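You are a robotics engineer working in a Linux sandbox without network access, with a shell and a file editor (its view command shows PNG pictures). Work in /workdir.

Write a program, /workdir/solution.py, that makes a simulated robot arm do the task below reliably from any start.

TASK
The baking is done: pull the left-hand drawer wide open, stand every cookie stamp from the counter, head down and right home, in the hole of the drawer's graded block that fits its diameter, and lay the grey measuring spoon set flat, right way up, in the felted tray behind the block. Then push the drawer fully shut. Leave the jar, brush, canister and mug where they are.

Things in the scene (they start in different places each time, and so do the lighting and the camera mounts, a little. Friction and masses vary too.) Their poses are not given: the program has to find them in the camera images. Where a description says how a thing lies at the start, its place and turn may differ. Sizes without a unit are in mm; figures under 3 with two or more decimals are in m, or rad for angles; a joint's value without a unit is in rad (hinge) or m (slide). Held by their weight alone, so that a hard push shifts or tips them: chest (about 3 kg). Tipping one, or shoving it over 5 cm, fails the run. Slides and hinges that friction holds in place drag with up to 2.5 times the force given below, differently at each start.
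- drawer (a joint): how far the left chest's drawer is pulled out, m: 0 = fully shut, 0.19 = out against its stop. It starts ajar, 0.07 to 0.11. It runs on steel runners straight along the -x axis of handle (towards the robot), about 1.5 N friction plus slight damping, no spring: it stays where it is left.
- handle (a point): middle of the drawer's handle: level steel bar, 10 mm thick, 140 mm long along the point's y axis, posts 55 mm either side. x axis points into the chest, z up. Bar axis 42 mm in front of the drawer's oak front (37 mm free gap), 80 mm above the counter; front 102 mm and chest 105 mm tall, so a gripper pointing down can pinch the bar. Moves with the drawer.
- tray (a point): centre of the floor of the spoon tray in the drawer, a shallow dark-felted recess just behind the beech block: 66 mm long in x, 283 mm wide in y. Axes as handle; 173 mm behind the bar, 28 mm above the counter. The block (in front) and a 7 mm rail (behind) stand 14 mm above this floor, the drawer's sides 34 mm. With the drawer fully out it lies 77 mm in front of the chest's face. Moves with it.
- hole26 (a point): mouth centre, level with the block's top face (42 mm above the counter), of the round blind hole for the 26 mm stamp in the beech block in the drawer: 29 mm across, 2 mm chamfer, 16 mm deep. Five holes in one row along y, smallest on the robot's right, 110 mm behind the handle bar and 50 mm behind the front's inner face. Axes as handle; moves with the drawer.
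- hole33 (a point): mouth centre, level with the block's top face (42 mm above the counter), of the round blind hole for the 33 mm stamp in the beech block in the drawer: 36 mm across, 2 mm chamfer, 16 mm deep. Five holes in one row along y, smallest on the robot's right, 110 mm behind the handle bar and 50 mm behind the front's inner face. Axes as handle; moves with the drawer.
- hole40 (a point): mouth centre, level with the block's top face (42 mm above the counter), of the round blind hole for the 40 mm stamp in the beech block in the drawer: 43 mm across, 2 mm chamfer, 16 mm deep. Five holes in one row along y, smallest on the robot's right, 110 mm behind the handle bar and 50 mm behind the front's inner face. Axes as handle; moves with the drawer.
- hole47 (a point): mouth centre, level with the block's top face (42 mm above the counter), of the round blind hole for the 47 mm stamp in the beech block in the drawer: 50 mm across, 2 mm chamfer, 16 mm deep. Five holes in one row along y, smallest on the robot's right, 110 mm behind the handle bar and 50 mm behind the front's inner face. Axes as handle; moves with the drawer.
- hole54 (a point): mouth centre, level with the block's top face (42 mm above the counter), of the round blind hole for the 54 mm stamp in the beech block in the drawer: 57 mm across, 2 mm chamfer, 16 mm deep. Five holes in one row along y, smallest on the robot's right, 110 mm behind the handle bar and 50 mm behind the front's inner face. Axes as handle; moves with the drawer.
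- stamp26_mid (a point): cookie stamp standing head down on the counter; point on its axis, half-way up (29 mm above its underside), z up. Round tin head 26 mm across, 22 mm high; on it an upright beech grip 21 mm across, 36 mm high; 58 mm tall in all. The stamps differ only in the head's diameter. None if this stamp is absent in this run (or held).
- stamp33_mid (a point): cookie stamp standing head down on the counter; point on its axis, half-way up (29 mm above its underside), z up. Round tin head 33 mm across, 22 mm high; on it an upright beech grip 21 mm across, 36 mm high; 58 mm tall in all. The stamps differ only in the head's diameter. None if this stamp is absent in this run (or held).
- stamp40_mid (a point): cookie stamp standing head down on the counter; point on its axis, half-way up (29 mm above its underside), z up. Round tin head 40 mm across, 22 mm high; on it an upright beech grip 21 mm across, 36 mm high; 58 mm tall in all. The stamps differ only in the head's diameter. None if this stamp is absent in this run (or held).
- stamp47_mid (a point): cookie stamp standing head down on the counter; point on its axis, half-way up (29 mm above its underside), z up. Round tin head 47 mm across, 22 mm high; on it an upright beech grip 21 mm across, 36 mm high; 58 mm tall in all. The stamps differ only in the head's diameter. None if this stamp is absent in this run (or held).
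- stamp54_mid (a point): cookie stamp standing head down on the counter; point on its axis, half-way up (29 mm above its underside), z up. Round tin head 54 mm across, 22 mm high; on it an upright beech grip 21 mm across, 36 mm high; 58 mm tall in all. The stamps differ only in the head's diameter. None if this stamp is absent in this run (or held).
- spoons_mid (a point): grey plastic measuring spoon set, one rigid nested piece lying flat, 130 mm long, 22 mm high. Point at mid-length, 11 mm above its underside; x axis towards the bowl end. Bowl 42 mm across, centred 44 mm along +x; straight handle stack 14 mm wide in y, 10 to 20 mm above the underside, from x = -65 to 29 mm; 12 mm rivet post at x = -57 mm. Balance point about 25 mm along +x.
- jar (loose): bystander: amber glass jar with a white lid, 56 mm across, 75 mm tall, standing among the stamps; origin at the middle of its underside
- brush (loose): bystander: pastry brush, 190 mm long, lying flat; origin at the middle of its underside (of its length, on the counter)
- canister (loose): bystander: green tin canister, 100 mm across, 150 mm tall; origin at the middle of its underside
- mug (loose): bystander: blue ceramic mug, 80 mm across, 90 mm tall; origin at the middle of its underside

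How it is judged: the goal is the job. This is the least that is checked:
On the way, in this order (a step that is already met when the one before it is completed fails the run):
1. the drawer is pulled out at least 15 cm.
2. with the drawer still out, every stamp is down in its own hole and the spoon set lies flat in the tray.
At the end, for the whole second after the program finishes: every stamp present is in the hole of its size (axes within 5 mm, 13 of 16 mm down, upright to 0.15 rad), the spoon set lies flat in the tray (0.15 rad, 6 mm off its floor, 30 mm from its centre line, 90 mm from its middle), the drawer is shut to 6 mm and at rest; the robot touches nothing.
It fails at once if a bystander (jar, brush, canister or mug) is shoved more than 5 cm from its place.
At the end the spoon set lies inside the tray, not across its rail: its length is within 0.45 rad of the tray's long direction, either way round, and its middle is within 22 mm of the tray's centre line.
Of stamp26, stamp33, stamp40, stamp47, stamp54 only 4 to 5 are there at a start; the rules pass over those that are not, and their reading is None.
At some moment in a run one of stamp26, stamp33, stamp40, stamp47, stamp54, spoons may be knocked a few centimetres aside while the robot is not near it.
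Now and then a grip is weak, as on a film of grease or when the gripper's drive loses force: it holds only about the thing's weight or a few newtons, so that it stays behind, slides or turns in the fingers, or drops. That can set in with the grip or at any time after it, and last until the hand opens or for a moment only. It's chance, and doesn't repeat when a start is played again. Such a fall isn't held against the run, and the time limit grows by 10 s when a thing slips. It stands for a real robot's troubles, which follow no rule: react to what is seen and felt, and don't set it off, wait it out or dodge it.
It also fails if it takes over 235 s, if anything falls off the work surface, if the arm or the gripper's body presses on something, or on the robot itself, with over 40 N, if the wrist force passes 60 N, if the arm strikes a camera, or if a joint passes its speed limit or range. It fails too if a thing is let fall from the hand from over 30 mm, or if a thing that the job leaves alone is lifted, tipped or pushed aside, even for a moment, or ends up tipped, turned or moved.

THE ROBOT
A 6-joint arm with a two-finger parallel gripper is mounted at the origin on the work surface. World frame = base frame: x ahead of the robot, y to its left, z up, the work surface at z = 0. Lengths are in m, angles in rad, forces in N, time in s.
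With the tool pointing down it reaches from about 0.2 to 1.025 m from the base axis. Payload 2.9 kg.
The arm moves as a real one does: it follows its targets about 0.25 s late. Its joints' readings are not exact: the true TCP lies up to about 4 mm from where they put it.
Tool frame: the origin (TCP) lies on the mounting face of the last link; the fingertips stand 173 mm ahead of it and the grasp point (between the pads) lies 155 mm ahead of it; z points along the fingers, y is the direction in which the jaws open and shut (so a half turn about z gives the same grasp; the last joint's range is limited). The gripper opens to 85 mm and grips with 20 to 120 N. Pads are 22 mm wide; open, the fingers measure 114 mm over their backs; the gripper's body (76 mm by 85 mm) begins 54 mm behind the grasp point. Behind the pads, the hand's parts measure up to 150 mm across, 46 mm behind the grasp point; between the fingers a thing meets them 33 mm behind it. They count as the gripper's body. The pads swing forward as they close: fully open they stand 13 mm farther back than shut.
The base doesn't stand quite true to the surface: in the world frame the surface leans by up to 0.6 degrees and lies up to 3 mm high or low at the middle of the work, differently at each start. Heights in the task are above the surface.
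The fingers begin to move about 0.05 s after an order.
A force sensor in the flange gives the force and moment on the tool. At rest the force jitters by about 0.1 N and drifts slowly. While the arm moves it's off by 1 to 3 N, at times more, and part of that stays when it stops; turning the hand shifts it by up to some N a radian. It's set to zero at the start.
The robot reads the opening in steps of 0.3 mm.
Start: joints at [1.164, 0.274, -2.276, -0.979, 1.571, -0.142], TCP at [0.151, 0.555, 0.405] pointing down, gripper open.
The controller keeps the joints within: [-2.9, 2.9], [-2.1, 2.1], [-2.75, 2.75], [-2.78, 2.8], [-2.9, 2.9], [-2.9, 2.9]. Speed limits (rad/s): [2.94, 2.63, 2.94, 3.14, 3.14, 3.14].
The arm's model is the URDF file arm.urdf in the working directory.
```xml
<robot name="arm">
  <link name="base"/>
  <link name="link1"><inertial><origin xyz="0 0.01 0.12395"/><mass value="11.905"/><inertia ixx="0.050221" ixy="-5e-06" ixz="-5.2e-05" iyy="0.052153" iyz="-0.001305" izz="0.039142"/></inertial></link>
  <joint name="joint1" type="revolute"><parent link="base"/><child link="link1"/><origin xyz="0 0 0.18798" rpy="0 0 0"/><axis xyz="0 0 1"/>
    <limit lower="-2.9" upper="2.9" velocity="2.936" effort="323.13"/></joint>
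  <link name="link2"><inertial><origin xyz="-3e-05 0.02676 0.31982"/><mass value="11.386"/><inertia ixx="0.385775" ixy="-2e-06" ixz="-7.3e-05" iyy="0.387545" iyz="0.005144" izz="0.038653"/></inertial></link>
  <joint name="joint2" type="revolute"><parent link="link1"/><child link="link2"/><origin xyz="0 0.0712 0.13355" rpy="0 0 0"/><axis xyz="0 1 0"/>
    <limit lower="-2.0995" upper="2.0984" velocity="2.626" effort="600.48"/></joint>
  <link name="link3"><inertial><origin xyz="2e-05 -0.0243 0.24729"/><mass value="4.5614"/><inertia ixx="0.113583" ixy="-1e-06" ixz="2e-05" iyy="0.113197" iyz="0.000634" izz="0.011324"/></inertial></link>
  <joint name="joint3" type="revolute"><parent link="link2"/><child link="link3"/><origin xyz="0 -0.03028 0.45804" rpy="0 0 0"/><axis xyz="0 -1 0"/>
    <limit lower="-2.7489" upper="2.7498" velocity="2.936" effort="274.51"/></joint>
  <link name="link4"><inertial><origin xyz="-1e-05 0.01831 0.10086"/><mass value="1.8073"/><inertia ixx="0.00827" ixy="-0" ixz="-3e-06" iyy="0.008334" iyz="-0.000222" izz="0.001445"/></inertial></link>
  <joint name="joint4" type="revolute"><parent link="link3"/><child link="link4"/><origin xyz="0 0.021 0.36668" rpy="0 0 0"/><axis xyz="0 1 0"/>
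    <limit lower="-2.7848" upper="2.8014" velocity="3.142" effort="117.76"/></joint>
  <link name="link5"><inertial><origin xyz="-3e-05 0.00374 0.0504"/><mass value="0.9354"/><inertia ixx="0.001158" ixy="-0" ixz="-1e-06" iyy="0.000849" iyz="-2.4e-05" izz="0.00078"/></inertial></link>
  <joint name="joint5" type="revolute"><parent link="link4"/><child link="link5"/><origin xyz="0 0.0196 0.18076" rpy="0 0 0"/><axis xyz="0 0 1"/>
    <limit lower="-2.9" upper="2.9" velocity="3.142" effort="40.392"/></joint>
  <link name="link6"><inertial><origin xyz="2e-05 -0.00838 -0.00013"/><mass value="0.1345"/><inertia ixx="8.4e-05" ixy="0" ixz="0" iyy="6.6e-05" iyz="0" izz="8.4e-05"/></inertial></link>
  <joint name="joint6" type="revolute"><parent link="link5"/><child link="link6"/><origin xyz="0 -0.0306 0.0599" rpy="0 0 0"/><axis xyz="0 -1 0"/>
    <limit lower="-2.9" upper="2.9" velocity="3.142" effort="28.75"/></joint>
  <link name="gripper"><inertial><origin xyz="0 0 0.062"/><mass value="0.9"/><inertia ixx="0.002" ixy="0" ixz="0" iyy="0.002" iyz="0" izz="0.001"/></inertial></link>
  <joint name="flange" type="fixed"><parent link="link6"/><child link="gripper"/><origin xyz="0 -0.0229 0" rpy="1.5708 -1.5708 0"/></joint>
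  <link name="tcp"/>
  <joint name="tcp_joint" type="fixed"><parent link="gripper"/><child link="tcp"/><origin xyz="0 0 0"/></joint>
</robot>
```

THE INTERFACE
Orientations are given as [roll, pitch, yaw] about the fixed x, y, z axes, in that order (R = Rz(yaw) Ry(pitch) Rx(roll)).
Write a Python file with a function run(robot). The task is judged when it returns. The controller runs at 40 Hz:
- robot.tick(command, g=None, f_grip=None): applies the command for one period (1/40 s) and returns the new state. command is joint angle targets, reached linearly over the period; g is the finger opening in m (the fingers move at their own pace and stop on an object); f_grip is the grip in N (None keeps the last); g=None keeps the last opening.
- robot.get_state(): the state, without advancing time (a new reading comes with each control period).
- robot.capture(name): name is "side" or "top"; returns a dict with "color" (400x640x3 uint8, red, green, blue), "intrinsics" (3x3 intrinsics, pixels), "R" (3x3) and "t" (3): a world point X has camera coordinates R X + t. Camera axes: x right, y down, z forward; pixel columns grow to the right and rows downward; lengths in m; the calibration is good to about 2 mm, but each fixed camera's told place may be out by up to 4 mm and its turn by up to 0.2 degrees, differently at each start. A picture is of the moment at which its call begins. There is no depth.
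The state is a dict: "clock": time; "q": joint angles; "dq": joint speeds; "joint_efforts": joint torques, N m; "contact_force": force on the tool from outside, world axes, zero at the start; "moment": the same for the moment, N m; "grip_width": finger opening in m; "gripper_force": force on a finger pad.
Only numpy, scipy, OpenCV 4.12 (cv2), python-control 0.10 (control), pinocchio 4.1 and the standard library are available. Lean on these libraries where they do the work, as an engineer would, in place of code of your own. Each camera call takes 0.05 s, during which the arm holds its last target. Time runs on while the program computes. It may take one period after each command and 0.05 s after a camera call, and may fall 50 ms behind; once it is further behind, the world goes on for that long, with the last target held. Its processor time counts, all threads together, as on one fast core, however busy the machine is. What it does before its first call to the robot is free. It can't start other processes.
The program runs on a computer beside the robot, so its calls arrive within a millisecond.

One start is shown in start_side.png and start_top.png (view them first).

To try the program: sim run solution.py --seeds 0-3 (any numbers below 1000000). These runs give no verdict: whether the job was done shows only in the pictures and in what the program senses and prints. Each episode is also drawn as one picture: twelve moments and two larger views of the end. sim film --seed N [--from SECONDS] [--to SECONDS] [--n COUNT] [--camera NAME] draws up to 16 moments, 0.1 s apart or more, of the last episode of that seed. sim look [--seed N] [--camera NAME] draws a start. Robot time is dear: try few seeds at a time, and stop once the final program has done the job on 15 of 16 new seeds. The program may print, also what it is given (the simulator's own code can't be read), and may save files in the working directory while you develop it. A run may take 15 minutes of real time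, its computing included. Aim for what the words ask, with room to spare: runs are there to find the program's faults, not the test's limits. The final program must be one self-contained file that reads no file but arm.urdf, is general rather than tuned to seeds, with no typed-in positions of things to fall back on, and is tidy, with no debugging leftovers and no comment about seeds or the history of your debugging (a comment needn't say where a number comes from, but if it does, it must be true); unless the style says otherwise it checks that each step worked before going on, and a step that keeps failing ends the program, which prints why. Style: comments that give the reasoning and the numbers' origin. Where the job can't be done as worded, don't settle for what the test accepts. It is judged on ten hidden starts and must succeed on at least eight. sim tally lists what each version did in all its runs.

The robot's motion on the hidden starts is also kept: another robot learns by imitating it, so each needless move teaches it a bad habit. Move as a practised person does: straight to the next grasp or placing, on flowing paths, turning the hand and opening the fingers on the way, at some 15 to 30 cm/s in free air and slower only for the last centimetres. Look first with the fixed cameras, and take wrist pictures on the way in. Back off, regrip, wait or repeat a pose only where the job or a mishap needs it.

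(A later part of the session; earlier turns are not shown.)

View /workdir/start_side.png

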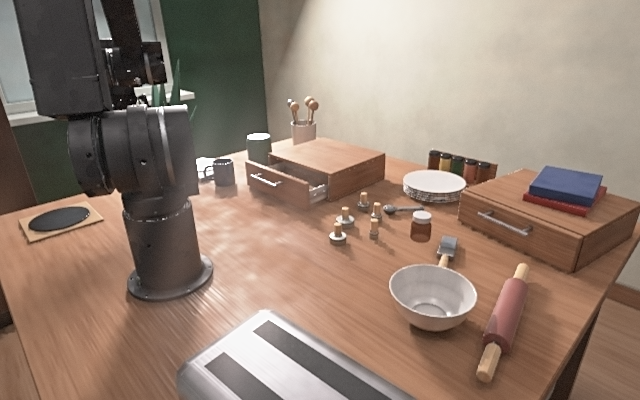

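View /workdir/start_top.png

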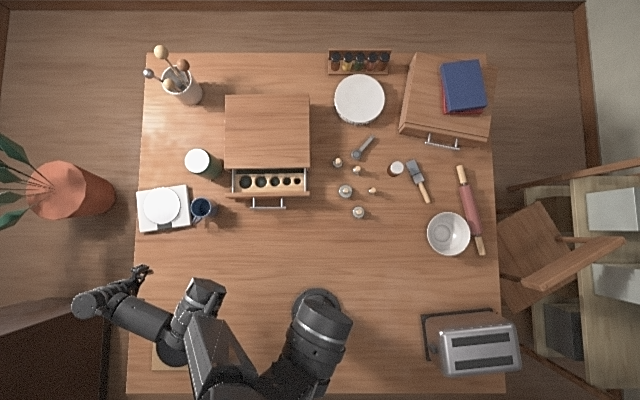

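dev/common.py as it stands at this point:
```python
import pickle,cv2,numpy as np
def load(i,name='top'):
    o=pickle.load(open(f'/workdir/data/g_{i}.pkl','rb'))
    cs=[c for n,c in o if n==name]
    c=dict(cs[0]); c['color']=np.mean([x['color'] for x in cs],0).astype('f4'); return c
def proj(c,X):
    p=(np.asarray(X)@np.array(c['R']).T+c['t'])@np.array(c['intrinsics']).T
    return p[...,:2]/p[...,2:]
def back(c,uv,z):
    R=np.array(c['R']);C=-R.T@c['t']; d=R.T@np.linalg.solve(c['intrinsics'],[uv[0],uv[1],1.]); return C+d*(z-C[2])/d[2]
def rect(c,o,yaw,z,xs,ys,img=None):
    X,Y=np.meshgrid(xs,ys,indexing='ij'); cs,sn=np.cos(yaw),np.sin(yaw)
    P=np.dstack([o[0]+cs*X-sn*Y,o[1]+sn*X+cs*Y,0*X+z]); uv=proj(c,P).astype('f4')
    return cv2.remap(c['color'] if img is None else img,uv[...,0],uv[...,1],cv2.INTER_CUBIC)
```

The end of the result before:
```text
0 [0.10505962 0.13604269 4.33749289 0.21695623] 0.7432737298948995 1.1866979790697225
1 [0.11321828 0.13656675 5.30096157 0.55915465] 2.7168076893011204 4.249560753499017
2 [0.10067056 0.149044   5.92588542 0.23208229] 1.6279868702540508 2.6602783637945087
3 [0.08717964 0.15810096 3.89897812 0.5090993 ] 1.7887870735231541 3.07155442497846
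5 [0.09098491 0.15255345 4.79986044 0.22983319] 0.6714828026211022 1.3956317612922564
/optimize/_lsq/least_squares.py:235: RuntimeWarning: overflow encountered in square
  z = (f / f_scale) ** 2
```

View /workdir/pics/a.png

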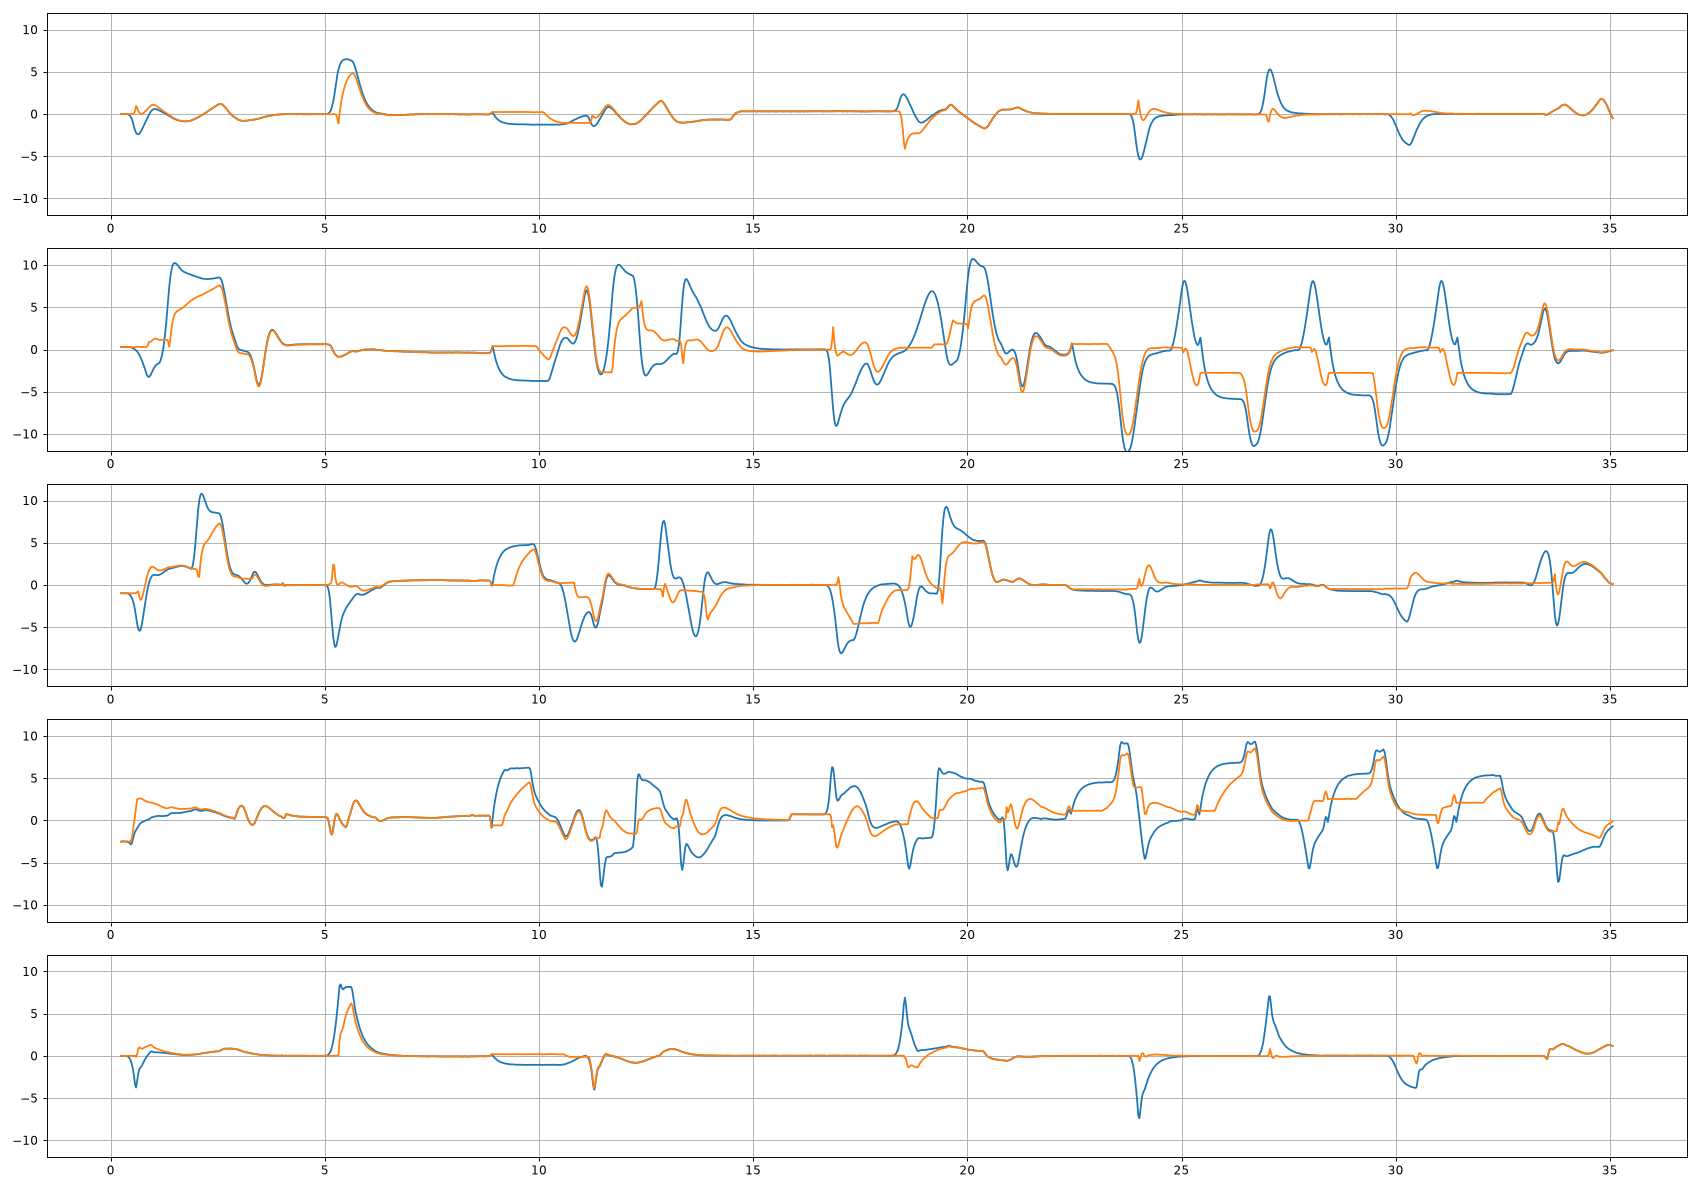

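```bash
cd /workdir; cat > dev/a_head.py <<'E'
"""Open the drawer, put away the cookie stamps and the spoon set, shut the drawer.

Things are found by fitting their known shapes to the overhead picture.  The same
camera watches the round cap on the wrist, which ties its frame to the arm's to about
a millimetre; the wrist force sensor takes up what is left at the mouth of each hole.

Points in the plane are complex numbers x + iy (m), so a turn is a product.
"""
from collections import deque, namedtuple
from itertools import combinations

import cv2
import numpy as np
import pinocchio as pin

cv2.setNumThreads(1)

# Sizes from the task; heights are above the counter.
SIZES = (26, 33, 40, 47, 54)
HEAD_TOP, STAMP_TOP, GRIP_RADIUS = 0.022, 0.058, 0.0105
BLOCK_TOP, HOLE_FLOOR, TRAY_FLOOR = 0.042, 0.026, 0.028
BAR_Z, FRONT_TOP, CHEST_TOP, JAR_TOP = 0.080, 0.102, 0.105, 0.075
STROKE = 0.19
# The drawer's frame: origin mid-way along the row of holes, x into the chest.
BAR_X, FRONT_OUTER_X, FRONT_INNER_X, TRAY_X = -0.110, -0.068, -0.050, 0.063
# Measured in the overhead pictures: 10 mm of wood between holes, the row centred on
# the handle, the front 330 mm wide.
HOLE_Y = dict(zip(SIZES, (-0.113, -0.0705, -0.021, 0.0355, 0.099)))
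FRONT_HALF = 0.165


class Failure(Exception):
    """A step kept failing; the message says which."""


def turn(angle):
    return np.exp(1j * angle)


def wrap(angle, period=2 * np.pi):
    return (angle + period / 2) % period - period / 2


class Frame(namedtuple("Frame", "at yaw")):
    """A place and a heading in the plane."""

    def world(self, local):
        return self.at + local * turn(self.yaw)

    def local(self, world):
        return (world - self.at) * turn(-self.yaw)


E
cat > dev/b_vision.py <<'E'
# ---------------------------------------------------------------------------- vision

def blur(image, sigma):
    return cv2.GaussianBlur(image, (0, 0), sigma)


# The camera sharpens brightness and smears colour; the widths (pixels) were fitted
# to the edge of the jar's lid.
def luma_response(image):
    image = blur(image, 0.45)
    return 1.75 * image - 0.75 * blur(image, 1.5)


def colour_response(image):
    return blur(image, 1.7)


class View:
    """Overhead pictures of one moment, averaged.

    `grey` is 0 on the wood, lit or shaded, and near 1 on colourless things.
    """

    def __init__(self, shots):
        self.K, self.R, self.t = (np.array(shots[0][k]) for k in ("intrinsics", "R", "t"))
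        self.eye = -self.R.T @ self.t
        rgb = sum(shot["color"].astype(np.float32) for shot in shots) / len(shots)
        self.luma = cv2.cvtColor(rgb, cv2.COLOR_RGB2GRAY)
        self.plain = self.luma
        for _ in range(2):  # undo the sharpening
            self.plain = (self.luma + 0.75 * blur(self.plain, 1.5)) / 1.75
        self.soft = colour_response(self.plain) + 1
        warmth = (rgb[..., 0] - rgb[..., 2]) / self.soft
        coarse = cv2.resize(warmth, None, fx=0.25, fy=0.25, interpolation=cv2.INTER_AREA)
        wood = cv2.medianBlur(np.clip(coarse * 200, 20, 255).astype(np.uint8), 13)
        wood = cv2.resize(blur(wood.astype(np.float32), 1) / 200, warmth.shape[::-1])
        self.grey = 1 - warmth / wood
        self.hidden = np.zeros(warmth.shape, np.uint8)

    def pixel(self, at, z):
        world = np.stack(np.broadcast_arrays(np.real(at), np.imag(at), z), -1)
        p = (world @ self.R.T + self.t) @ self.K.T
        return p[..., :2] / p[..., 2:]

    def slope(self, u, v):
        """How far the ray of a pixel moves in the plane per metre of height."""
        x, y = (u - self.K[0, 2]) / self.K[0, 0], (v - self.K[1, 2]) / self.K[1, 1]
        d = [x * self.R[0, i] + y * self.R[1, i] + self.R[2, i] for i in range(3)]
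        return (d[0] + 1j * d[1]) / d[2]

    def point(self, u, v, z):
        return complex(*self.eye[:2]) + self.slope(u, v) * (z - self.eye[2])

    def scale(self, z):
        """Metres per pixel at height z."""
        return (self.eye[2] - z) / self.K[0, 0]

    def sample(self, image, at, z):
        uv = self.pixel(np.atleast_2d(at), z).astype(np.float32)
        return cv2.remap(image, uv, None, cv2.INTER_LINEAR).reshape(np.shape(at))

    def hide(self, balls):
        for x, y, z, radius in balls:
            u, v = self.pixel(complex(x, y), z)
            cv2.circle(self.hidden, (int(u), int(v)), int(radius / self.scale(z)), 1, -1)

    def sees(self, at, radius, z=0.03):
        ring = at + radius * turn(np.arange(12) * np.pi / 6)
        return not self.sample(self.hidden, ring, z).any()


class Patch:
    """A window of a view, on which solids are drawn as each pixel's covered share."""

    def __init__(self, view, at, z, half):
        u, v = np.round(view.pixel(at, z)).astype(int)
        du, dv = np.broadcast_to(half, 2)
        box = np.s_[v - dv:v + dv + 1, u - du:u + du + 1]
        self.slope = view.slope(*np.mgrid[box][::-1])
        self.foot = complex(*view.eye[:2]) - self.slope * view.eye[2]
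        self.scale = view.scale(z)
        self.luma, self.plain = view.luma[box], view.plain[box]
        self.paleness = view.grey[box] * view.soft[box]
        self.open = 1.0 - view.hidden[box]

    def at(self, z):
        return self.foot + self.slope * z

    def cover(self, outside):
        return np.clip(0.5 - outside / self.scale, 0, 1)

    def disc(self, centre, z, radius):
        return self.cover(abs(self.at(z) - centre) - radius)

    def post(self, centre, low, high, radius):
        nearest = np.clip(((centre - self.foot) / self.slope).real, low, high)
        return self.disc(centre, nearest, radius)

    def slab(self, frame, z, x0, x1, y0, y1):
        p = frame.local(self.at(z))
        return ((self.cover(p.real - x1) - self.cover(p.real - x0))
                * (self.cover(p.imag - y1) - self.cover(p.imag - y0)))

    def window(self, centre, z, radius):
        """Weights that fade out over the 6 mm inside a circle."""
        return np.clip((radius - abs(self.at(z) - centre)) / 0.006, 0, 1)

    def luma_misfit(self, parts, weight):
        """Misfit in brightness (noise units) when each part takes its best shade."""
        return best_mix(luma_response(parts), self.luma, weight * self.open / 13, 0, 1e-3)

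    def grey_misfit(self, parts, weight, usual, firmness):
        """Misfit in colour when each part's greyness stays near that of its material.

        The brightness is taken from the picture, so glints and shadows do no harm.
        """
        basis = colour_response(parts * self.plain[..., None])
        return best_mix(basis, self.paleness, weight * self.open / 2.5, usual, firmness)


def layers(*shapes):
    """Visible share of each shape, given front to back, and last of the background."""
    left, parts = 1.0, []
    for shape in shapes:
        parts.append(shape * left)
        left = left * (1 - shape)
    return np.dstack(parts + [left])


def best_mix(basis, image, weight, usual, firmness):
    """Ridge regression of an image on basis images: (residuals, coefficients)."""
    n = basis.shape[-1]
    A, y = (basis * weight[..., None]).reshape(-1, n), (image * weight).ravel()
    firmness = np.ones(n) * firmness
    mix = np.linalg.solve(A.T @ A + np.diag(firmness ** 2), A.T @ y + firmness ** 2 * usual)
    return np.concatenate([A @ mix - y, firmness * (mix - usual)]), mix


def refine(misfit, start, rounds=8):
    """Robust Gauss-Newton on parameters scaled to about 1 mm: (parameters, cost).

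    Wide difference steps and a fixed budget of rounds suit pixel data in a 40 Hz loop.
    """
    def cost(r):
        return 4 * np.log1p(r * r / 4).sum()

    p = np.array(start, float)
    r = misfit(p)
    for _ in range(rounds):
        J = np.column_stack([(misfit(p + d) - r) / 0.25 for d in 0.25 * np.eye(len(p))])
        weighted = J.T / (1 + r * r / 4)
        step = -1.3 * np.linalg.solve(weighted @ J + 1e-3 * np.eye(len(p)), weighted @ r)
        step *= 3 / max(3, abs(step).max())
        for step in (step, 0.4 * step):
            trial = misfit(p + step)
            if cost(trial) < cost(r):
                break
        else:
            break
        p, r = p + step, trial
        if abs(step).max() < 0.08:
            break
    return p, cost(r)


def mm(p):
    return 1e-3 * complex(p[0], p[1])


def grid(x0, x1, y0, y1, step):
    return np.arange(x0, x1, step)[:, None] + 1j * np.arange(y0, y1, step)


def fit_drawer(view, guess, empty):
    """The drawer's frame, from its empty holes and its handle."""
    holes = []
    for size in empty:
        at, radius = guess.world(1j * HOLE_Y[size]), (size + 3) / 2e3
        if view.sees(at, radius):
            patch = Patch(view, at, BLOCK_TOP, size // 8 + 6)
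            holes.append((size, radius, patch, patch.window(at, BLOCK_TOP, radius + 0.0095)))
    bar = Patch(view, guess.world(BAR_X), BAR_Z, (23, 11))
    near_bar = bar.slab(guess, BAR_Z, BAR_X - 0.016, BAR_X + 0.026, -0.082, 0.082)

    def moved(p):
        return Frame(guess.at + mm(p), guess.yaw + 0.01 * p[2])

    def misfit(p):
        frame, out = moved(p), []
        for size, radius, patch, weight in holes:
            at = frame.world(1j * HOLE_Y[size])
            bore = patch.disc(at, BLOCK_TOP - 0.002, radius)
            floor = np.minimum(bore, patch.disc(at, HOLE_FLOOR, radius))
            out.append(patch.luma_misfit(layers(floor, bore), weight)[0])
        posts = sum(bar.slab(frame, BAR_Z, BAR_X, FRONT_OUTER_X, y - 0.004, y + 0.004)
                    for y in (-0.055, 0.055))
        steel = layers(bar.slab(frame, BAR_Z, BAR_X - 0.005, BAR_X + 0.005, -0.07, 0.07), posts)
        out.append(0.5 * bar.luma_misfit(steel, near_bar)[0])  # glints shift the bar's image
        out.append(0.25 * bar.grey_misfit(steel, near_bar, 0, 1)[0])
        return np.concatenate(out)

    return moved(refine(misfit, [0, 0, 0], 6)[0])


def find_drawer(view):
    """Search the left half of the counter for the graded row of dark holes."""
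    area, shape = grid(0.3, 0.85, -0.1, 0.5, 0.004), grid(-0.048, 0.05, -0.136, 0.138, 0.004)
    flat = view.sample(view.luma, area, BLOCK_TOP)
    matches = []
    for yaw in np.linspace(-0.24, 0.24, 9):
        outside = [abs(shape * turn(-yaw) - 1j * HOLE_Y[s]) - (s + 3) / 2e3 for s in SIZES]
        template = sum(np.clip(d / 0.004, -1, 1) * (d < 0.008) for d in outside)
        score = cv2.matchTemplate(flat, template.astype(np.float32), cv2.TM_CCOEFF_NORMED)
        best = np.unravel_index(score.argmax(), score.shape)
        matches.append((score[best], Frame(area[best] - shape[0, 0], yaw)))
    score, frame = max(matches, key=lambda match: match[0])
    if score < 0.3:
        raise Failure("the drawer's holes are not to be seen")
    return fit_drawer(view, frame, SIZES)


def find_opening(view, drawer):
    """How far the ajar drawer is out, from where the chest's top starts to hide it.

    Shut, the front's inner face meets the chest's face, so the opening is their gap.
    """
    strip = grid(0.004, 0.08, -0.13, 0.131, 0.001)[:, ::8]
    profile = np.median(view.sample(view.luma, drawer.world(strip), CHEST_TOP), 1)
    return strip[np.argmax(profile[6:] - profile[:-6]) + 3, 0].real - FRONT_INNER_X


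def on_counter(at):
    """The part of the counter within which loose things are looked for."""
    return (0.2 < at.real) & (at.real < 0.82) & (-0.55 < at.imag) & (at.imag < 0.45)


def find_jar(view):
    """The jar's white lid is the brightest evenly colourless disc of its size."""
    pale = view.grey * view.soft
    spot = blur(pale, 3) - blur(pale, 8)
    solid = cv2.erode(view.grey, cv2.getStructuringElement(cv2.MORPH_ELLIPSE, (7, 7))) > 0.6
    v, u = np.nonzero((spot == cv2.dilate(spot, np.ones((9, 9)))) & solid & (spot > 15))
    found = []
    for at in filter(on_counter, view.point(u, v, JAR_TOP)):
        if np.median(view.sample(view.grey, at + 0.042 * turn(np.arange(12) / 2), JAR_TOP)) > 0.3:
            continue
        patch = Patch(view, at, JAR_TOP, 11)
        weight = patch.window(at, JAR_TOP, 0.038)

        def misfit(p):
            parts = layers(patch.disc(at + mm(p), JAR_TOP, 0.0265),
                           patch.post(at + mm(p), 0, JAR_TOP, 0.028))
            return patch.luma_misfit(parts, weight)

        p, cost = refine(lambda p: misfit(p)[0], [0, 0])
        lid, _, around = misfit(p)[1]
        found.append(((lid - around) / np.sqrt(cost + 50), at + mm(p)))
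    if not found:
        raise Failure("the jar is not to be seen, so it cannot be avoided")
    return max(found, key=lambda f: f[0])[1]


def spoon_outline(p):
    """Distance outside the spoon set, seen from above, of points in its own frame."""
    handle = np.maximum(abs(p.imag) - 0.007, abs(p.real + 0.018) - 0.047)
    return np.minimum(abs(p - 0.044) - 0.021, handle)


def fit_spoon(view, guess):
    """The spoon set's frame on the counter, or None if it is not near the guess."""
    patch = Patch(view, guess.at, 0.018, 22)
    weight = np.clip((0.02 - spoon_outline(guess.local(patch.at(0.018)))) / 0.005, 0, 1)

    def moved(p):
        return Frame(guess.at + mm(p), guess.yaw + 0.02 * p[2])

    def misfit(p):
        shape = patch.cover(spoon_outline(moved(p).local(patch.at(0.018))))
        return patch.grey_misfit(layers(shape), weight, np.array([0.95, 0]), 30)[0]

    frame = moved(refine(misfit, [0, 0, 0])[0])
    spine = view.sample(view.grey, frame.world(np.linspace(-0.055, 0.055, 12)), 0.018)
    return frame if spine.min() > 0.35 and spine[-2] > 0.65 else None


def find_spoon(view, around=0.55 - 0.1j, reach=0.4):
    """Search a square for the spoon set's grey outline with bare wood around it."""
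    area = around + grid(-reach, reach, -reach, reach, 0.006)
    shape = grid(-0.084, 0.085, -0.084, 0.085, 0.006)
    flat = np.clip(view.sample(view.grey, area, 0.018), 0, 0.9)
    matches = []
    for yaw in np.arange(28) * np.pi / 14:
        outside = spoon_outline(shape * turn(-yaw))
        model = np.clip(0.45 - outside / 0.02, 0, 0.9).astype(np.float32)
        mask = (outside < 0.018).astype(np.float32)
        error = cv2.matchTemplate(flat, model, cv2.TM_SQDIFF, mask=mask)
        best = np.unravel_index(error.argmin(), error.shape)
        matches.append((error[best], Frame(area[best] - shape[0, 0], yaw)))
    return fit_spoon(view, min(matches, key=lambda match: match[0])[1])


def find_blobs(view, ignore):
    """Stamp-sized pale spots on the wood, as (place, rough diameter in mm).

    `ignore` lists the discs (centre, height, radius) that other things take up.
    """
    grey = view.grey.copy()
    for at, z, radius in ignore:
        centre = tuple(int(16 * x) for x in view.pixel(at, z))
        cv2.circle(grey, centre, int(16 * (radius + 0.008) / view.scale(z)), 0, -1, shift=4)
    smooth = blur(grey, 1.6)
    v, u = np.nonzero((smooth == cv2.dilate(smooth, np.ones((7, 7)))) & (smooth > 0.12))
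    keep = on_counter(view.point(u, v, 0.03)) & (view.hidden[v, u] == 0)
    blobs = []
    for u, v in zip(u[keep], v[keep]):
        bright = grey[v - 18:v + 19, u - 18:u + 19] > 0.6 * smooth[v, u]
        _, labels, stats, centres = cv2.connectedComponentsWithStats(
            bright.astype(np.uint8), connectivity=4)
        k = labels[18, 18]
        at = view.point(*(centres[k] + [u - 18, v - 18]), 0.03)
        if k and stats[k, 2:4].max() <= 17 and all(abs(at - b) > 0.015 for b, _ in blobs):
            blobs.append((at, 2e3 * np.sqrt(stats[k, 4] / np.pi) * view.scale(0.03)))
    return blobs


StampFit = namedtuple("StampFit", "at diameter cost shade grey")
# Greyness, measured in the pictures, of the grip's end and side, the head's top and
# side (which mirrors the counter) and the counter; and how firmly each is held to it.
STAMP_GREY = np.array([0.32, 0.35, 0.92, 0.12, 0.0])
STAMP_FIRMNESS = np.array([100, 100, 200, 100, 30])


def fit_stamp(view, guess, diameter, ignore, measure=False):
    """Fit an upright stamp on the counter; its diameter too if `measure` is set."""
    patch = Patch(view, guess, 0.03, 12)
    weight = patch.window(guess, 0.03, 0.040)
    for at, z, radius in ignore:
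        weight = weight * (1 - patch.window(at, z, radius + 0.013))

    def misfit(p):
        at, radius = guess + mm(p), (p[2] if measure else diameter) / 2e3
        parts = layers(patch.disc(at, STAMP_TOP - 0.001, GRIP_RADIUS - 0.0007),
                       patch.post(at, HEAD_TOP, STAMP_TOP - 0.002, GRIP_RADIUS),
                       patch.disc(at, HEAD_TOP - 0.001, radius),
                       patch.post(at, 0, HEAD_TOP - 0.001, radius))
        luma, shade = patch.luma_misfit(parts, weight)
        colour, grey = patch.grey_misfit(parts, weight, STAMP_GREY, STAMP_FIRMNESS)
        return np.concatenate([luma, colour]), shade, grey

    p, cost = refine(lambda p: misfit(p)[0], [0, 0, diameter][:2 + measure], 10)
    return StampFit(guess + mm(p), p[2] if measure else diameter, cost, *misfit(p)[1:])


CAP_RADIUS, CAP_HEIGHT = 0.031, 0.115  # the wrist's round end, above the TCP, as pictured


def find_cap(view, guess, z):
    """Centre of the wrist's cap from the edges along 48 spokes, or None if unclear."""
    spokes = turn(np.arange(48) * np.pi / 24)
    A = np.column_stack([spokes.real, spokes.imag, np.ones(48)])
    at = guess
    for span in (0.013, 0.006, 0.004):
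        radii = CAP_RADIUS + np.arange(-span, span, 0.0005)
        rays = view.sample(view.luma, at + spokes[:, None] * radii, z)
        shade = np.median(view.sample(view.luma, at + 0.012 * spokes, z))
        unlike = np.minimum(abs(rays - shade), 0.6 * abs(rays - shade).max(1, keepdims=True))
        edge = radii[np.argmax(unlike >= np.maximum(10, 0.8 * unlike.max(1, keepdims=True)), 1)]
        weight = 1.0 * (unlike.max(1) > 10)
        circle = np.array([0, 0, CAP_RADIUS])
        for tolerance in (span, span / 2, 0.0015, 0.001):
            trust = weight / (1 + ((A @ circle - edge) / tolerance) ** 2) ** 2
            circle = np.linalg.solve((A.T * trust) @ A + 1e-6 * np.eye(3), A.T @ (trust * edge))
        at += complex(*circle[:2])
    on_circle = weight @ (abs(A @ circle - edge) < 0.0015)
    find_cap.info = (on_circle, circle[2])
    return at if on_circle >= 26 and abs(circle[2] - CAP_RADIUS) < 0.002 else None


E
cat > dev/t6.py <<'E'
import sys,time,pickle
from common import load
exec(open('a_head.py').read()+open('b_vision.py').read())
np.set_printoptions(precision=2,suppress=True,linewidth=190)
R=[]
for i in range(24):
    t=time.time();v=View([load(i)]);t1=time.time();D=find_drawer(v);t2=time.time();q=find_opening(v,D);jar=find_jar(v);t3=time.time();sp=find_spoon(v);t4=time.time()
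    ign=[(jar,.075,.028)]+[(sp.world(x),.018,.007) for x in np.arange(-.06,.03,.01)]+[(sp.world(.044),.018,.021)]
    B=[b for b in find_blobs(v,ign) if D.local(b[0]).imag<-.17]
    print(i,np.round(D.at,3),'%.3f'%q,np.round(jar,3),np.round(sp.at,3),'%.2f'%sp.yaw,np.diff([t,t1,t2,t3,t4,time.time()]))
    for k,(at,d) in enumerate(B):
        f=fit_stamp(v,at,max(26,d-6),ign+[(o,.022,e/2e3) for o,e in B if o!=at],True)
        print('    ',np.round(f.at,3),'%.1f %.1f %4.0f'%(d,f.diameter,f.cost),(f.shade/f.shade[-1])[:4],f.grey)
log,shots=pickle.load(open('../data/exp.pkl','rb'))
m=pin.buildModelFromUrdf('../arm.urdf');d=m.createData()
for n,(top,side,q) in shots.items():
    pin.framesForwardKinematics(m,d,np.array(q));M=d.oMf[m.getFrameId('tcp')]; c=M.act(np.array([0,0,-CAP_HEIGHT])); v=View([top])
    a=find_cap(v,complex(*c[:2]),c[2]); print(n,c,None if a is None else np.round((complex(*c[:2])-a)*1e3,1),find_cap.info)
E
cd dev; OMP_NUM_THREADS=1 python3 t6.py
```

```text
0 (0.623+0.134j) 0.090 (0.415-0.26j) (0.658-0.162j) 3.72 [0.04 0.05 0.03 0.34 0.  ]
     (0.627-0.332j) 34.7 34.6  629 [1.55 1.08 1.05 0.81] [ 0.34  0.39  0.93  0.12 -0.03]
     (0.524-0.274j) 38.9 41.0  813 [1.61 1.23 1.23 0.76] [ 0.24  0.39  0.94  0.12 -0.02]
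     (0.498-0.089j) 49.1 47.8  660 [1.86 1.02 1.43 0.57] [ 0.41  0.4   0.95  0.13 -0.  ]
     (0.424-0.05j) 24.3 21.7  568 [1.74 1.15 0.84 0.54] [ 0.54  0.37  0.92  0.12 -0.01]
     (0.374-0.363j) 53.4 53.8 1008 [1.78 1.46 1.41 0.86] [0.29 0.44 0.97 0.15 0.  ]
1 (0.535+0.166j) 0.057 (0.55-0.402j) (0.59-0.183j) 3.29 [0.01 0.05 0.06 0.34 0.  ]
     (0.501-0.073j) 52.1 48.7  694 [2.09 1.4  1.78 0.74] [0.39 0.37 0.94 0.12 0.02]
     (0.491-0.33j) 40.6 40.4  608 [1.71 1.56 1.64 0.89] [ 0.37  0.45  0.96  0.17 -0.03]
     (0.426-0.152j) 35.4 33.8  522 [1.61 1.32 1.3  0.88] [ 0.42  0.42  0.94  0.13 -0.02]
     (0.409-0.4j) 31.6 25.6  438 [1.56 1.38 0.7  0.85] [ 0.33  0.36  0.92  0.15 -0.02]
     (0.313-0.319j) 58.4 54.7 1180 [1.67 1.56 1.97 0.91] [0.33 0.3  1.08 0.22 0.02]
2 (0.595+0.25j) 0.079 (0.392-0.205j) (0.677-0.104j) 4.64 [0.01 0.05 0.05 0.33 0.  ]
     (0.578-0.415j) 43.9 47.6  474 [1.48 1.43 1.26 0.84] [ 0.19  0.34  0.92  0.13 -0.01]
     (0.559-0.091j) 28.9 23.0  493 [1.65 1.29 0.72 0.62] [ 0.32  0.34  0.92  0.12 -0.03]
     (0.447-0.304j) 54.0 54.8  493 [1.77 1.48 1.4  0.75] [0.26 0.37 0.95 0.14 0.01]
     (0.395-0.429j) 33.1 33.3  422 [1.65 1.49 1.13 0.78] [ 0.28  0.39  0.93  0.13 -0.05]
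3 (0.619+0.214j) 0.097 (0.434-0.11j) (0.647-0.148j) 0.60 [0.01 0.05 0.04 0.33 0.  ]
     (0.495-0.052j) 41.3 40.9  712 [1.6  1.35 1.19 0.78] [0.33 0.35 0.92 0.12 0.01]
     (0.464-0.216j) 25.6 22.0  661 [1.67 1.29 0.37 0.88] [ 0.42  0.38  0.92  0.12 -0.02]
     (0.392-0.19j) 58.4 55.2  666 [2.07 1.73 1.66 0.76] [0.36 0.38 0.94 0.14 0.03]
     (0.396-0.421j) 44.9 47.0  614 [1.76 1.46 1.39 0.82] [ 0.26  0.34  0.93  0.19 -0.01]
4 (0.61+0.181j) 0.103 (0.496-0.173j) (0.54-0.061j) 3.99 [0.03 0.05 0.03 0.33 0.  ]
     (0.496-0.273j) 55.9 55.0  491 [1.56 1.16 1.37 0.74] [0.24 0.29 0.88 0.11 0.01]
     (0.455-0.337j) 30.1 30.6  468 [1.49 1.42 1.15 0.87] [ 0.24  0.45  0.94  0.16 -0.02]
     (0.424-0.105j) 44.4 41.9  589 [1.48 1.18 1.4  0.66] [ 0.31  0.37  0.93  0.12 -0.  ]
     (0.412-0.229j) 50.9 48.6  615 [1.49 1.31 1.51 0.72] [0.27 0.34 0.92 0.15 0.  ]
5 (0.617+0.195j) 0.071 (0.519-0.231j) (0.625-0.185j) 5.85 [0.03 0.05 0.03 0.33 0.  ]
     (0.49-0.313j) 56.8 56.6  536 [1.87 1.34 1.45 0.61] [0.36 0.4  0.97 0.12 0.03]
     (0.497-0.045j) 50.2 48.7  564 [1.87 1.27 1.39 0.46] [0.35 0.39 0.94 0.13 0.01]
     (0.44-0.088j) 29.3 23.4  376 [1.66 0.94 1.17 0.73] [ 0.31  0.35  0.92  0.12 -0.02]
     (0.425-0.16j) 32.5 33.8  661 [1.77 1.49 1.25 0.73] [ 0.35  0.42  0.94  0.13 -0.03]
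6 (0.534+0.21j) 0.096 (0.397-0.157j) (0.665-0.194j) 0.39 [0.03 0.05 0.04 0.33 0.  ]
     (0.616-0.07j) 40.6 39.5  291 [1.74 1.41 1.27 0.83] [0.31 0.36 0.92 0.13 0.03]
     (0.595-0.399j) 46.1 47.2  220 [1.72 1.23 1.42 0.89] [ 0.34  0.39  0.92  0.12 -0.01]
     (0.551-0.293j) 30.6 26.0  140 [1.41 1.3  0.88 0.82] [ 0.32  0.36  0.92  0.12 -0.01]
     (0.472-0.398j) 54.3 54.9  366 [1.54 1.29 1.47 0.74] [ 0.31  0.41  0.94  0.13 -0.01]
     (0.455-0.309j) 32.3 34.0  289 [1.46 1.06 1.17 0.82] [ 0.27  0.35  0.92  0.13 -0.04]
7 (0.576+0.261j) 0.100 (0.522-0.244j) (0.638-0.045j) 4.14 [0.03 0.05 0.03 0.33 0.  ]
     (0.546-0.333j) 55.0 56.8  542 [1.72 1.55 1.37 0.82] [0.21 0.29 0.92 0.14 0.02]
     (0.497-0.022j) 44.0 41.8  503 [1.7  1.22 1.38 0.6 ] [ 0.31  0.35  0.92  0.12 -0.01]
     (0.461-0.13j) 25.3 22.8  663 [1.7  1.43 0.47 0.9 ] [ 0.4   0.41  0.92  0.13 -0.03]
     (0.424-0.083j) 36.4 35.3  563 [1.66 1.48 1.35 0.68] [ 0.36  0.4   0.94  0.13 -0.03]
     (0.336-0.346j) 48.0 48.7  693 [1.68 1.54 1.64 0.75] [ 0.19  0.35  0.96  0.19 -0.  ]
8 (0.611+0.153j) 0.073 (0.353-0.298j) (0.622-0.111j) 4.40 [0.03 0.05 0.04 0.33 0.  ]
     (0.453-0.334j) 30.5 32.6  466 [1.58 1.58 1.16 0.87] [ 0.29  0.5   0.95  0.16 -0.03]
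     (0.441-0.216j) 57.6 55.1  646 [1.75 1.72 1.7  0.73] [0.3  0.42 1.   0.16 0.05]
     (0.407-0.117j) 44.4 42.2  505 [1.53 1.5  1.39 0.6 ] [ 0.3   0.39  0.94  0.13 -0.  ]
     (0.336-0.382j) 45.6 48.0  810 [1.74 1.49 1.63 0.71] [ 0.26  0.35  0.94  0.13 -0.02]
9 (0.643+0.136j) 0.069 (0.564-0.246j) (0.675-0.194j) 2.35 [0.03 0.05 0.03 0.33 0.  ]
     (0.619-0.088j) 57.4 54.8  495 [2.51 1.81 1.98 0.87] [0.3  0.38 0.92 0.13 0.05]
     (0.594-0.302j) 25.7 21.6  462 [1.43 1.08 0.36 0.92] [ 0.32  0.41  0.92  0.13 -0.01]
     (0.463-0.201j) 32.1 32.5  555 [1.36 1.4  1.14 0.75] [ 0.16  0.34  0.92  0.12 -0.03]
     (0.461-0.286j) 39.8 40.1  428 [1.63 1.51 1.38 0.84] [ 0.25  0.35  0.92  0.12 -0.01]
10 (0.585+0.131j) 0.085 (0.449-0.234j) (0.658-0.174j) 0.88 [0.03 0.04 0.04 0.33 0.  ]
     (0.573-0.234j) 29.5 23.2  252 [1.57 1.41 0.49 0.82] [ 0.26  0.34  0.92  0.12 -0.02]
     (0.497-0.105j) 43.8 41.6  501 [1.73 1.54 1.36 0.83] [ 0.3   0.38  0.93  0.13 -0.01]
     (0.424-0.154j) 29.8 32.6  471 [1.38 1.49 1.14 0.68] [ 0.27  0.42  0.94  0.14 -0.02]
     (0.348-0.266j) 57.4 55.0  511 [1.55 1.4  1.6  0.76] [0.28 0.37 0.98 0.15 0.04]
11 (0.571+0.2j) 0.105 (0.445-0.198j) (0.669-0.152j) 6.06 [0.03 0.05 0.04 0.33 0.  ]
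     (0.611-0.232j) 45.5 47.1  598 [1.61 1.31 1.26 0.78] [0.3  0.38 0.95 0.14 0.01]
     (0.61-0.034j) 55.4 54.3  492 [2.22 1.4  1.69 0.81] [0.3  0.34 0.92 0.12 0.03]
     (0.54-0.06j) 33.2 33.0  673 [1.64 1.32 1.05 0.72] [0.36 0.38 0.92 0.12 0.  ]
     (0.403-0.265j) 31.2 26.0  544 [1.77 1.56 0.63 1.06] [ 0.36  0.36  0.92  0.12 -0.03]
12 (0.581+0.195j) 0.103 (0.479-0.326j) (0.671-0.125j) 1.58 [0.03 0.05 0.04 0.34 0.  ]
     (0.585-0.226j) 55.0 55.5  633 [1.53 1.16 1.52 0.77] [0.34 0.43 0.97 0.14 0.01]
     (0.557-0.303j) 30.1 33.4  776 [1.45 1.25 1.3  0.75] [ 0.28  0.55  0.98  0.16 -0.01]
     (0.537-0.147j) 41.8 41.3  641 [1.44 1.13 1.31 0.69] [ 0.32  0.38  0.94  0.11 -0.01]
     (0.47-0.161j) 26.3 24.5  837 [1.57 1.15 0.83 0.98] [ 0.47  0.38  0.92  0.12 -0.02]
     (0.365-0.274j) 50.7 48.3  686 [1.5  1.45 1.58 0.73] [0.34 0.41 0.99 0.16 0.01]
13 (0.544+0.175j) 0.057 (0.401-0.356j) (0.638-0.16j) 0.36 [0.03 0.05 0.03 0.34 0.  ]
     (0.543-0.332j) 53.5 54.0  488 [1.57 1.32 1.54 0.8 ] [0.28 0.41 0.99 0.17 0.03]
     (0.52-0.189j) 33.5 34.4  551 [1.45 1.38 1.16 0.87] [ 0.27  0.41  0.94  0.13 -0.02]
     (0.46-0.082j) 42.5 40.6  614 [1.51 1.25 1.29 0.53] [0.24 0.36 0.93 0.12 0.01]
     (0.374-0.231j) 29.3 25.3  246 [1.49 1.31 0.91 0.85] [ 0.26  0.35  0.92  0.12 -0.02]
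14 (0.616+0.193j) 0.085 (0.563-0.147j) (0.701-0.085j) 2.36 [0.03 0.05 0.04 0.34 0.  ]
     (0.584-0.251j) 54.9 55.5  548 [1.81 1.46 1.46 0.82] [0.37 0.46 1.   0.14 0.03]
     (0.482-0.106j) 29.1 25.4  357 [1.52 1.17 0.81 0.94] [ 0.31  0.35  0.92  0.12 -0.01]
     (0.455-0.325j) 37.8 41.4  558 [1.41 1.41 1.14 0.83] [ 0.27  0.48  0.96  0.14 -0.  ]
     (0.326-0.269j) 50.0 49.8  626 [1.63 1.51 1.26 0.88] [ 0.34  0.46  0.98  0.15 -0.  ]
15 (0.592+0.231j) 0.086 (0.532-0.289j) (0.63-0.209j) 0.56 [0.03 0.05 0.04 0.34 0.  ]
     (0.514-0.385j) 30.0 31.9  566 [1.28 1.06 1.16 0.68] [ 0.22  0.36  0.94  0.15 -0.01]
     (0.483-0.007j) 43.6 40.3  760 [1.41 0.94 1.3  0.62] [0.29 0.31 0.9  0.12 0.01]
     (0.401-0.331j) 30.7 24.5  261 [1.36 1.19 0.86 0.69] [ 0.25  0.33  0.92  0.12 -0.02]
     (0.382-0.405j) 44.9 46.7  659 [1.43 1.23 1.56 0.8 ] [ 0.24  0.37  0.95  0.18 -0.01]
16 (0.592+0.193j) 0.072 (0.403-0.349j) (0.679-0.121j) 2.04 [0.03 0.05 0.04 0.34 0.  ]
     (0.604-0.287j) 28.9 26.4  453 [1.38 1.12 0.63 0.84] [ 0.32  0.38  0.92  0.13 -0.02]
     (0.601-0.025j) 41.9 42.7  507 [2.04 1.14 1.44 0.74] [ 0.28  0.34  0.92  0.13 -0.05]
     (0.547-0.192j) 55.3 54.8  647 [1.64 1.03 1.44 0.72] [0.4  0.43 1.   0.14 0.02]
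     (0.523-0.077j) 49.4 48.5  620 [1.59 1.05 1.45 0.63] [ 0.41  0.4   0.97  0.14 -0.01]
17 (0.524+0.19j) 0.057 (0.433-0.226j) (0.617-0.158j) 2.47 [0.03 0.04 0.05 0.34 0.  ]
     (0.516-0.15j) 28.2 22.4  321 [1.63 1.41 0.36 1.05] [ 0.27  0.33  0.92  0.12 -0.05]
     (0.522-0.288j) 37.4 41.9  528 [1.66 1.57 1.35 0.87] [ 0.25  0.47  0.97  0.16 -0.01]
     (0.432-0.12j) 50.6 48.8  594 [1.68 1.63 1.37 0.68] [ 0.32  0.41  0.95  0.13 -0.  ]
     (0.342-0.42j) 53.1 55.0  597 [1.66 1.45 1.54 0.79] [0.23 0.43 1.02 0.18 0.02]
18 (0.537+0.229j) 0.086 (0.422-0.213j) (0.687-0.17j) 5.19 [0.03 0.04 0.04 0.34 0.  ]
     (0.643-0.236j) 38.7 41.4  715 [1.51 1.08 1.19 0.82] [ 0.3   0.39  0.96  0.13 -0.02]
     (0.545-0.039j) 36.0 34.8  266 [1.81 1.11 1.18 0.75] [ 0.23  0.34  0.92  0.12 -0.01]
     (0.485-0.102j) 55.9 55.0  681 [1.61 1.11 1.4  0.75] [0.41 0.42 1.01 0.13 0.02]
     (0.486-0.304j) 30.0 25.6  340 [1.31 1.2  0.57 0.86] [0.28 0.35 0.92 0.12 0.  ]
19 (0.64+0.191j) 0.080 (0.465-0.209j) (0.672-0.252j) 4.93 [0.03 0.03 0.04 0.34 0.  ]
     (0.609-0.237j) 33.3 33.9  266 [1.42 1.19 1.06 0.83] [ 0.3   0.37  0.92  0.13 -0.01]
     (0.578-0.125j) 41.2 41.1  450 [1.4  1.25 1.21 0.85] [0.29 0.37 0.92 0.12 0.01]
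     (0.555-0.355j) 32.3 24.9  309 [1.35 1.12 0.79 0.95] [0.3  0.34 0.92 0.13 0.  ]
     (0.365-0.328j) 50.1 49.2  452 [1.41 1.27 1.45 0.77] [0.28 0.39 0.97 0.16 0.  ]
20 (0.61+0.183j) 0.097 (0.388-0.332j) (0.649-0.081j) 1.56 [0.04 0.05 0.03 0.33 0.  ]
     (0.584-0.083j) 32.1 34.4  607 [1.64 1.51 1.27 0.75] [ 0.29  0.41  0.94  0.13 -0.06]
     (0.513-0.12j) 56.8 54.7  516 [1.7  1.49 1.64 0.88] [0.34 0.38 0.96 0.14 0.03]
     (0.472-0.222j) 48.9 48.1  491 [1.61 1.45 1.49 0.86] [ 0.27  0.35  0.94  0.16 -0.  ]
     (0.421-0.02j) 44.7 41.2  521 [1.4  1.1  1.25 0.56] [0.27 0.35 0.91 0.12 0.01]
21 (0.644+0.166j) 0.107 (0.446-0.136j) (0.625-0.348j) 1.27 [0.03 0.04 0.05 0.34 0.  ]
     (0.55-0.428j) 41.0 44.6  315 [1.44 1.18 1.12 0.81] [ 0.23  0.3   0.9   0.11 -0.  ]
     (0.534-0.181j) 30.4 29.2  281 [1.3  1.15 0.91 0.78] [ 0.27  0.34  0.92  0.12 -0.01]
     (0.446-0.428j) 34.4 38.0  429 [1.3  1.29 1.16 0.75] [ 0.22  0.36  0.94  0.15 -0.03]
     (0.314-0.294j) 55.5 54.0  523 [1.58 1.29 1.48 0.8 ] [0.3  0.37 0.92 0.14 0.03]
22 (0.573+0.205j) 0.073 (0.572-0.187j) (0.675-0.068j) 1.76 [0.04 0.05 0.04 0.35 0.  ]
     (0.56-0.376j) 39.4 42.3  381 [1.41 1.08 1.26 0.76] [ 0.3   0.45  0.97  0.16 -0.  ]
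     (0.52-0.015j) 30.8 32.5  524 [1.58 1.6  1.09 0.88] [ 0.36  0.47  0.94  0.14 -0.  ]
     (0.515-0.259j) 56.0 55.9  510 [1.54 1.2  1.45 0.74] [0.42 0.45 1.02 0.14 0.04]
     (0.49-0.177j) 30.4 26.8  224 [1.59 1.23 0.92 0.92] [ 0.26  0.34  0.92  0.12 -0.01]
23 (0.579+0.209j) 0.057 (0.553-0.26j) (0.689-0.078j) 0.46 [0.03 0.06 0.04 0.34 0.  ]
     (0.597-0.021j) 57.1 55.5  893 [2.03 1.6  2.12 1.06] [0.27 0.36 1.   0.15 0.04]
     (0.583-0.331j) 39.3 40.0  465 [1.74 1.31 1.29 0.73] [ 0.23  0.31  0.92  0.14 -0.01]
     (0.5-0.326j) 28.8 25.0  261 [1.48 1.33 0.59 0.9 ] [ 0.25  0.35  0.92  0.13 -0.04]
     (0.485-0.125j) 50.5 48.7  591 [1.54 1.4  1.56 0.61] [0.29 0.39 0.98 0.15 0.01]
handle [0.51 0.21 0.35] (-0.6+1.2j) (np.float64(33.0), np.float64(0.029117681849844968))
out [0.39 0.21 0.35] None (np.float64(34.0), np.float64(0.027495057918979215))
above [ 0.39 -0.18  0.42] (-0.8+2.5j) (np.float64(36.0), np.float64(0.03139200873652137))
at [ 0.39 -0.19  0.32] None (np.float64(13.0), np.float64(0.0312627727588136))
lift [ 0.39 -0.19  0.42] (-0.7+3j) (np.float64(37.0), np.float64(0.03131100042142198))
down0 [0.5  0.32 0.37] None (np.float64(36.0), np.float64(0.02877992399591266))
down1 [0.5  0.3  0.37] None (np.float64(32.0), np.float64(0.028946776845250297))
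down2 [0.5  0.31 0.37] None (np.float64(35.0), np.float64(0.028835659695374542))
down3 [0.5  0.31 0.37] None (np.float64(32.0), np.float64(0.028805682623182057))
end [0.5  0.01 0.42] None (np.float64(32.0), np.float64(0.028915377136943976))
```

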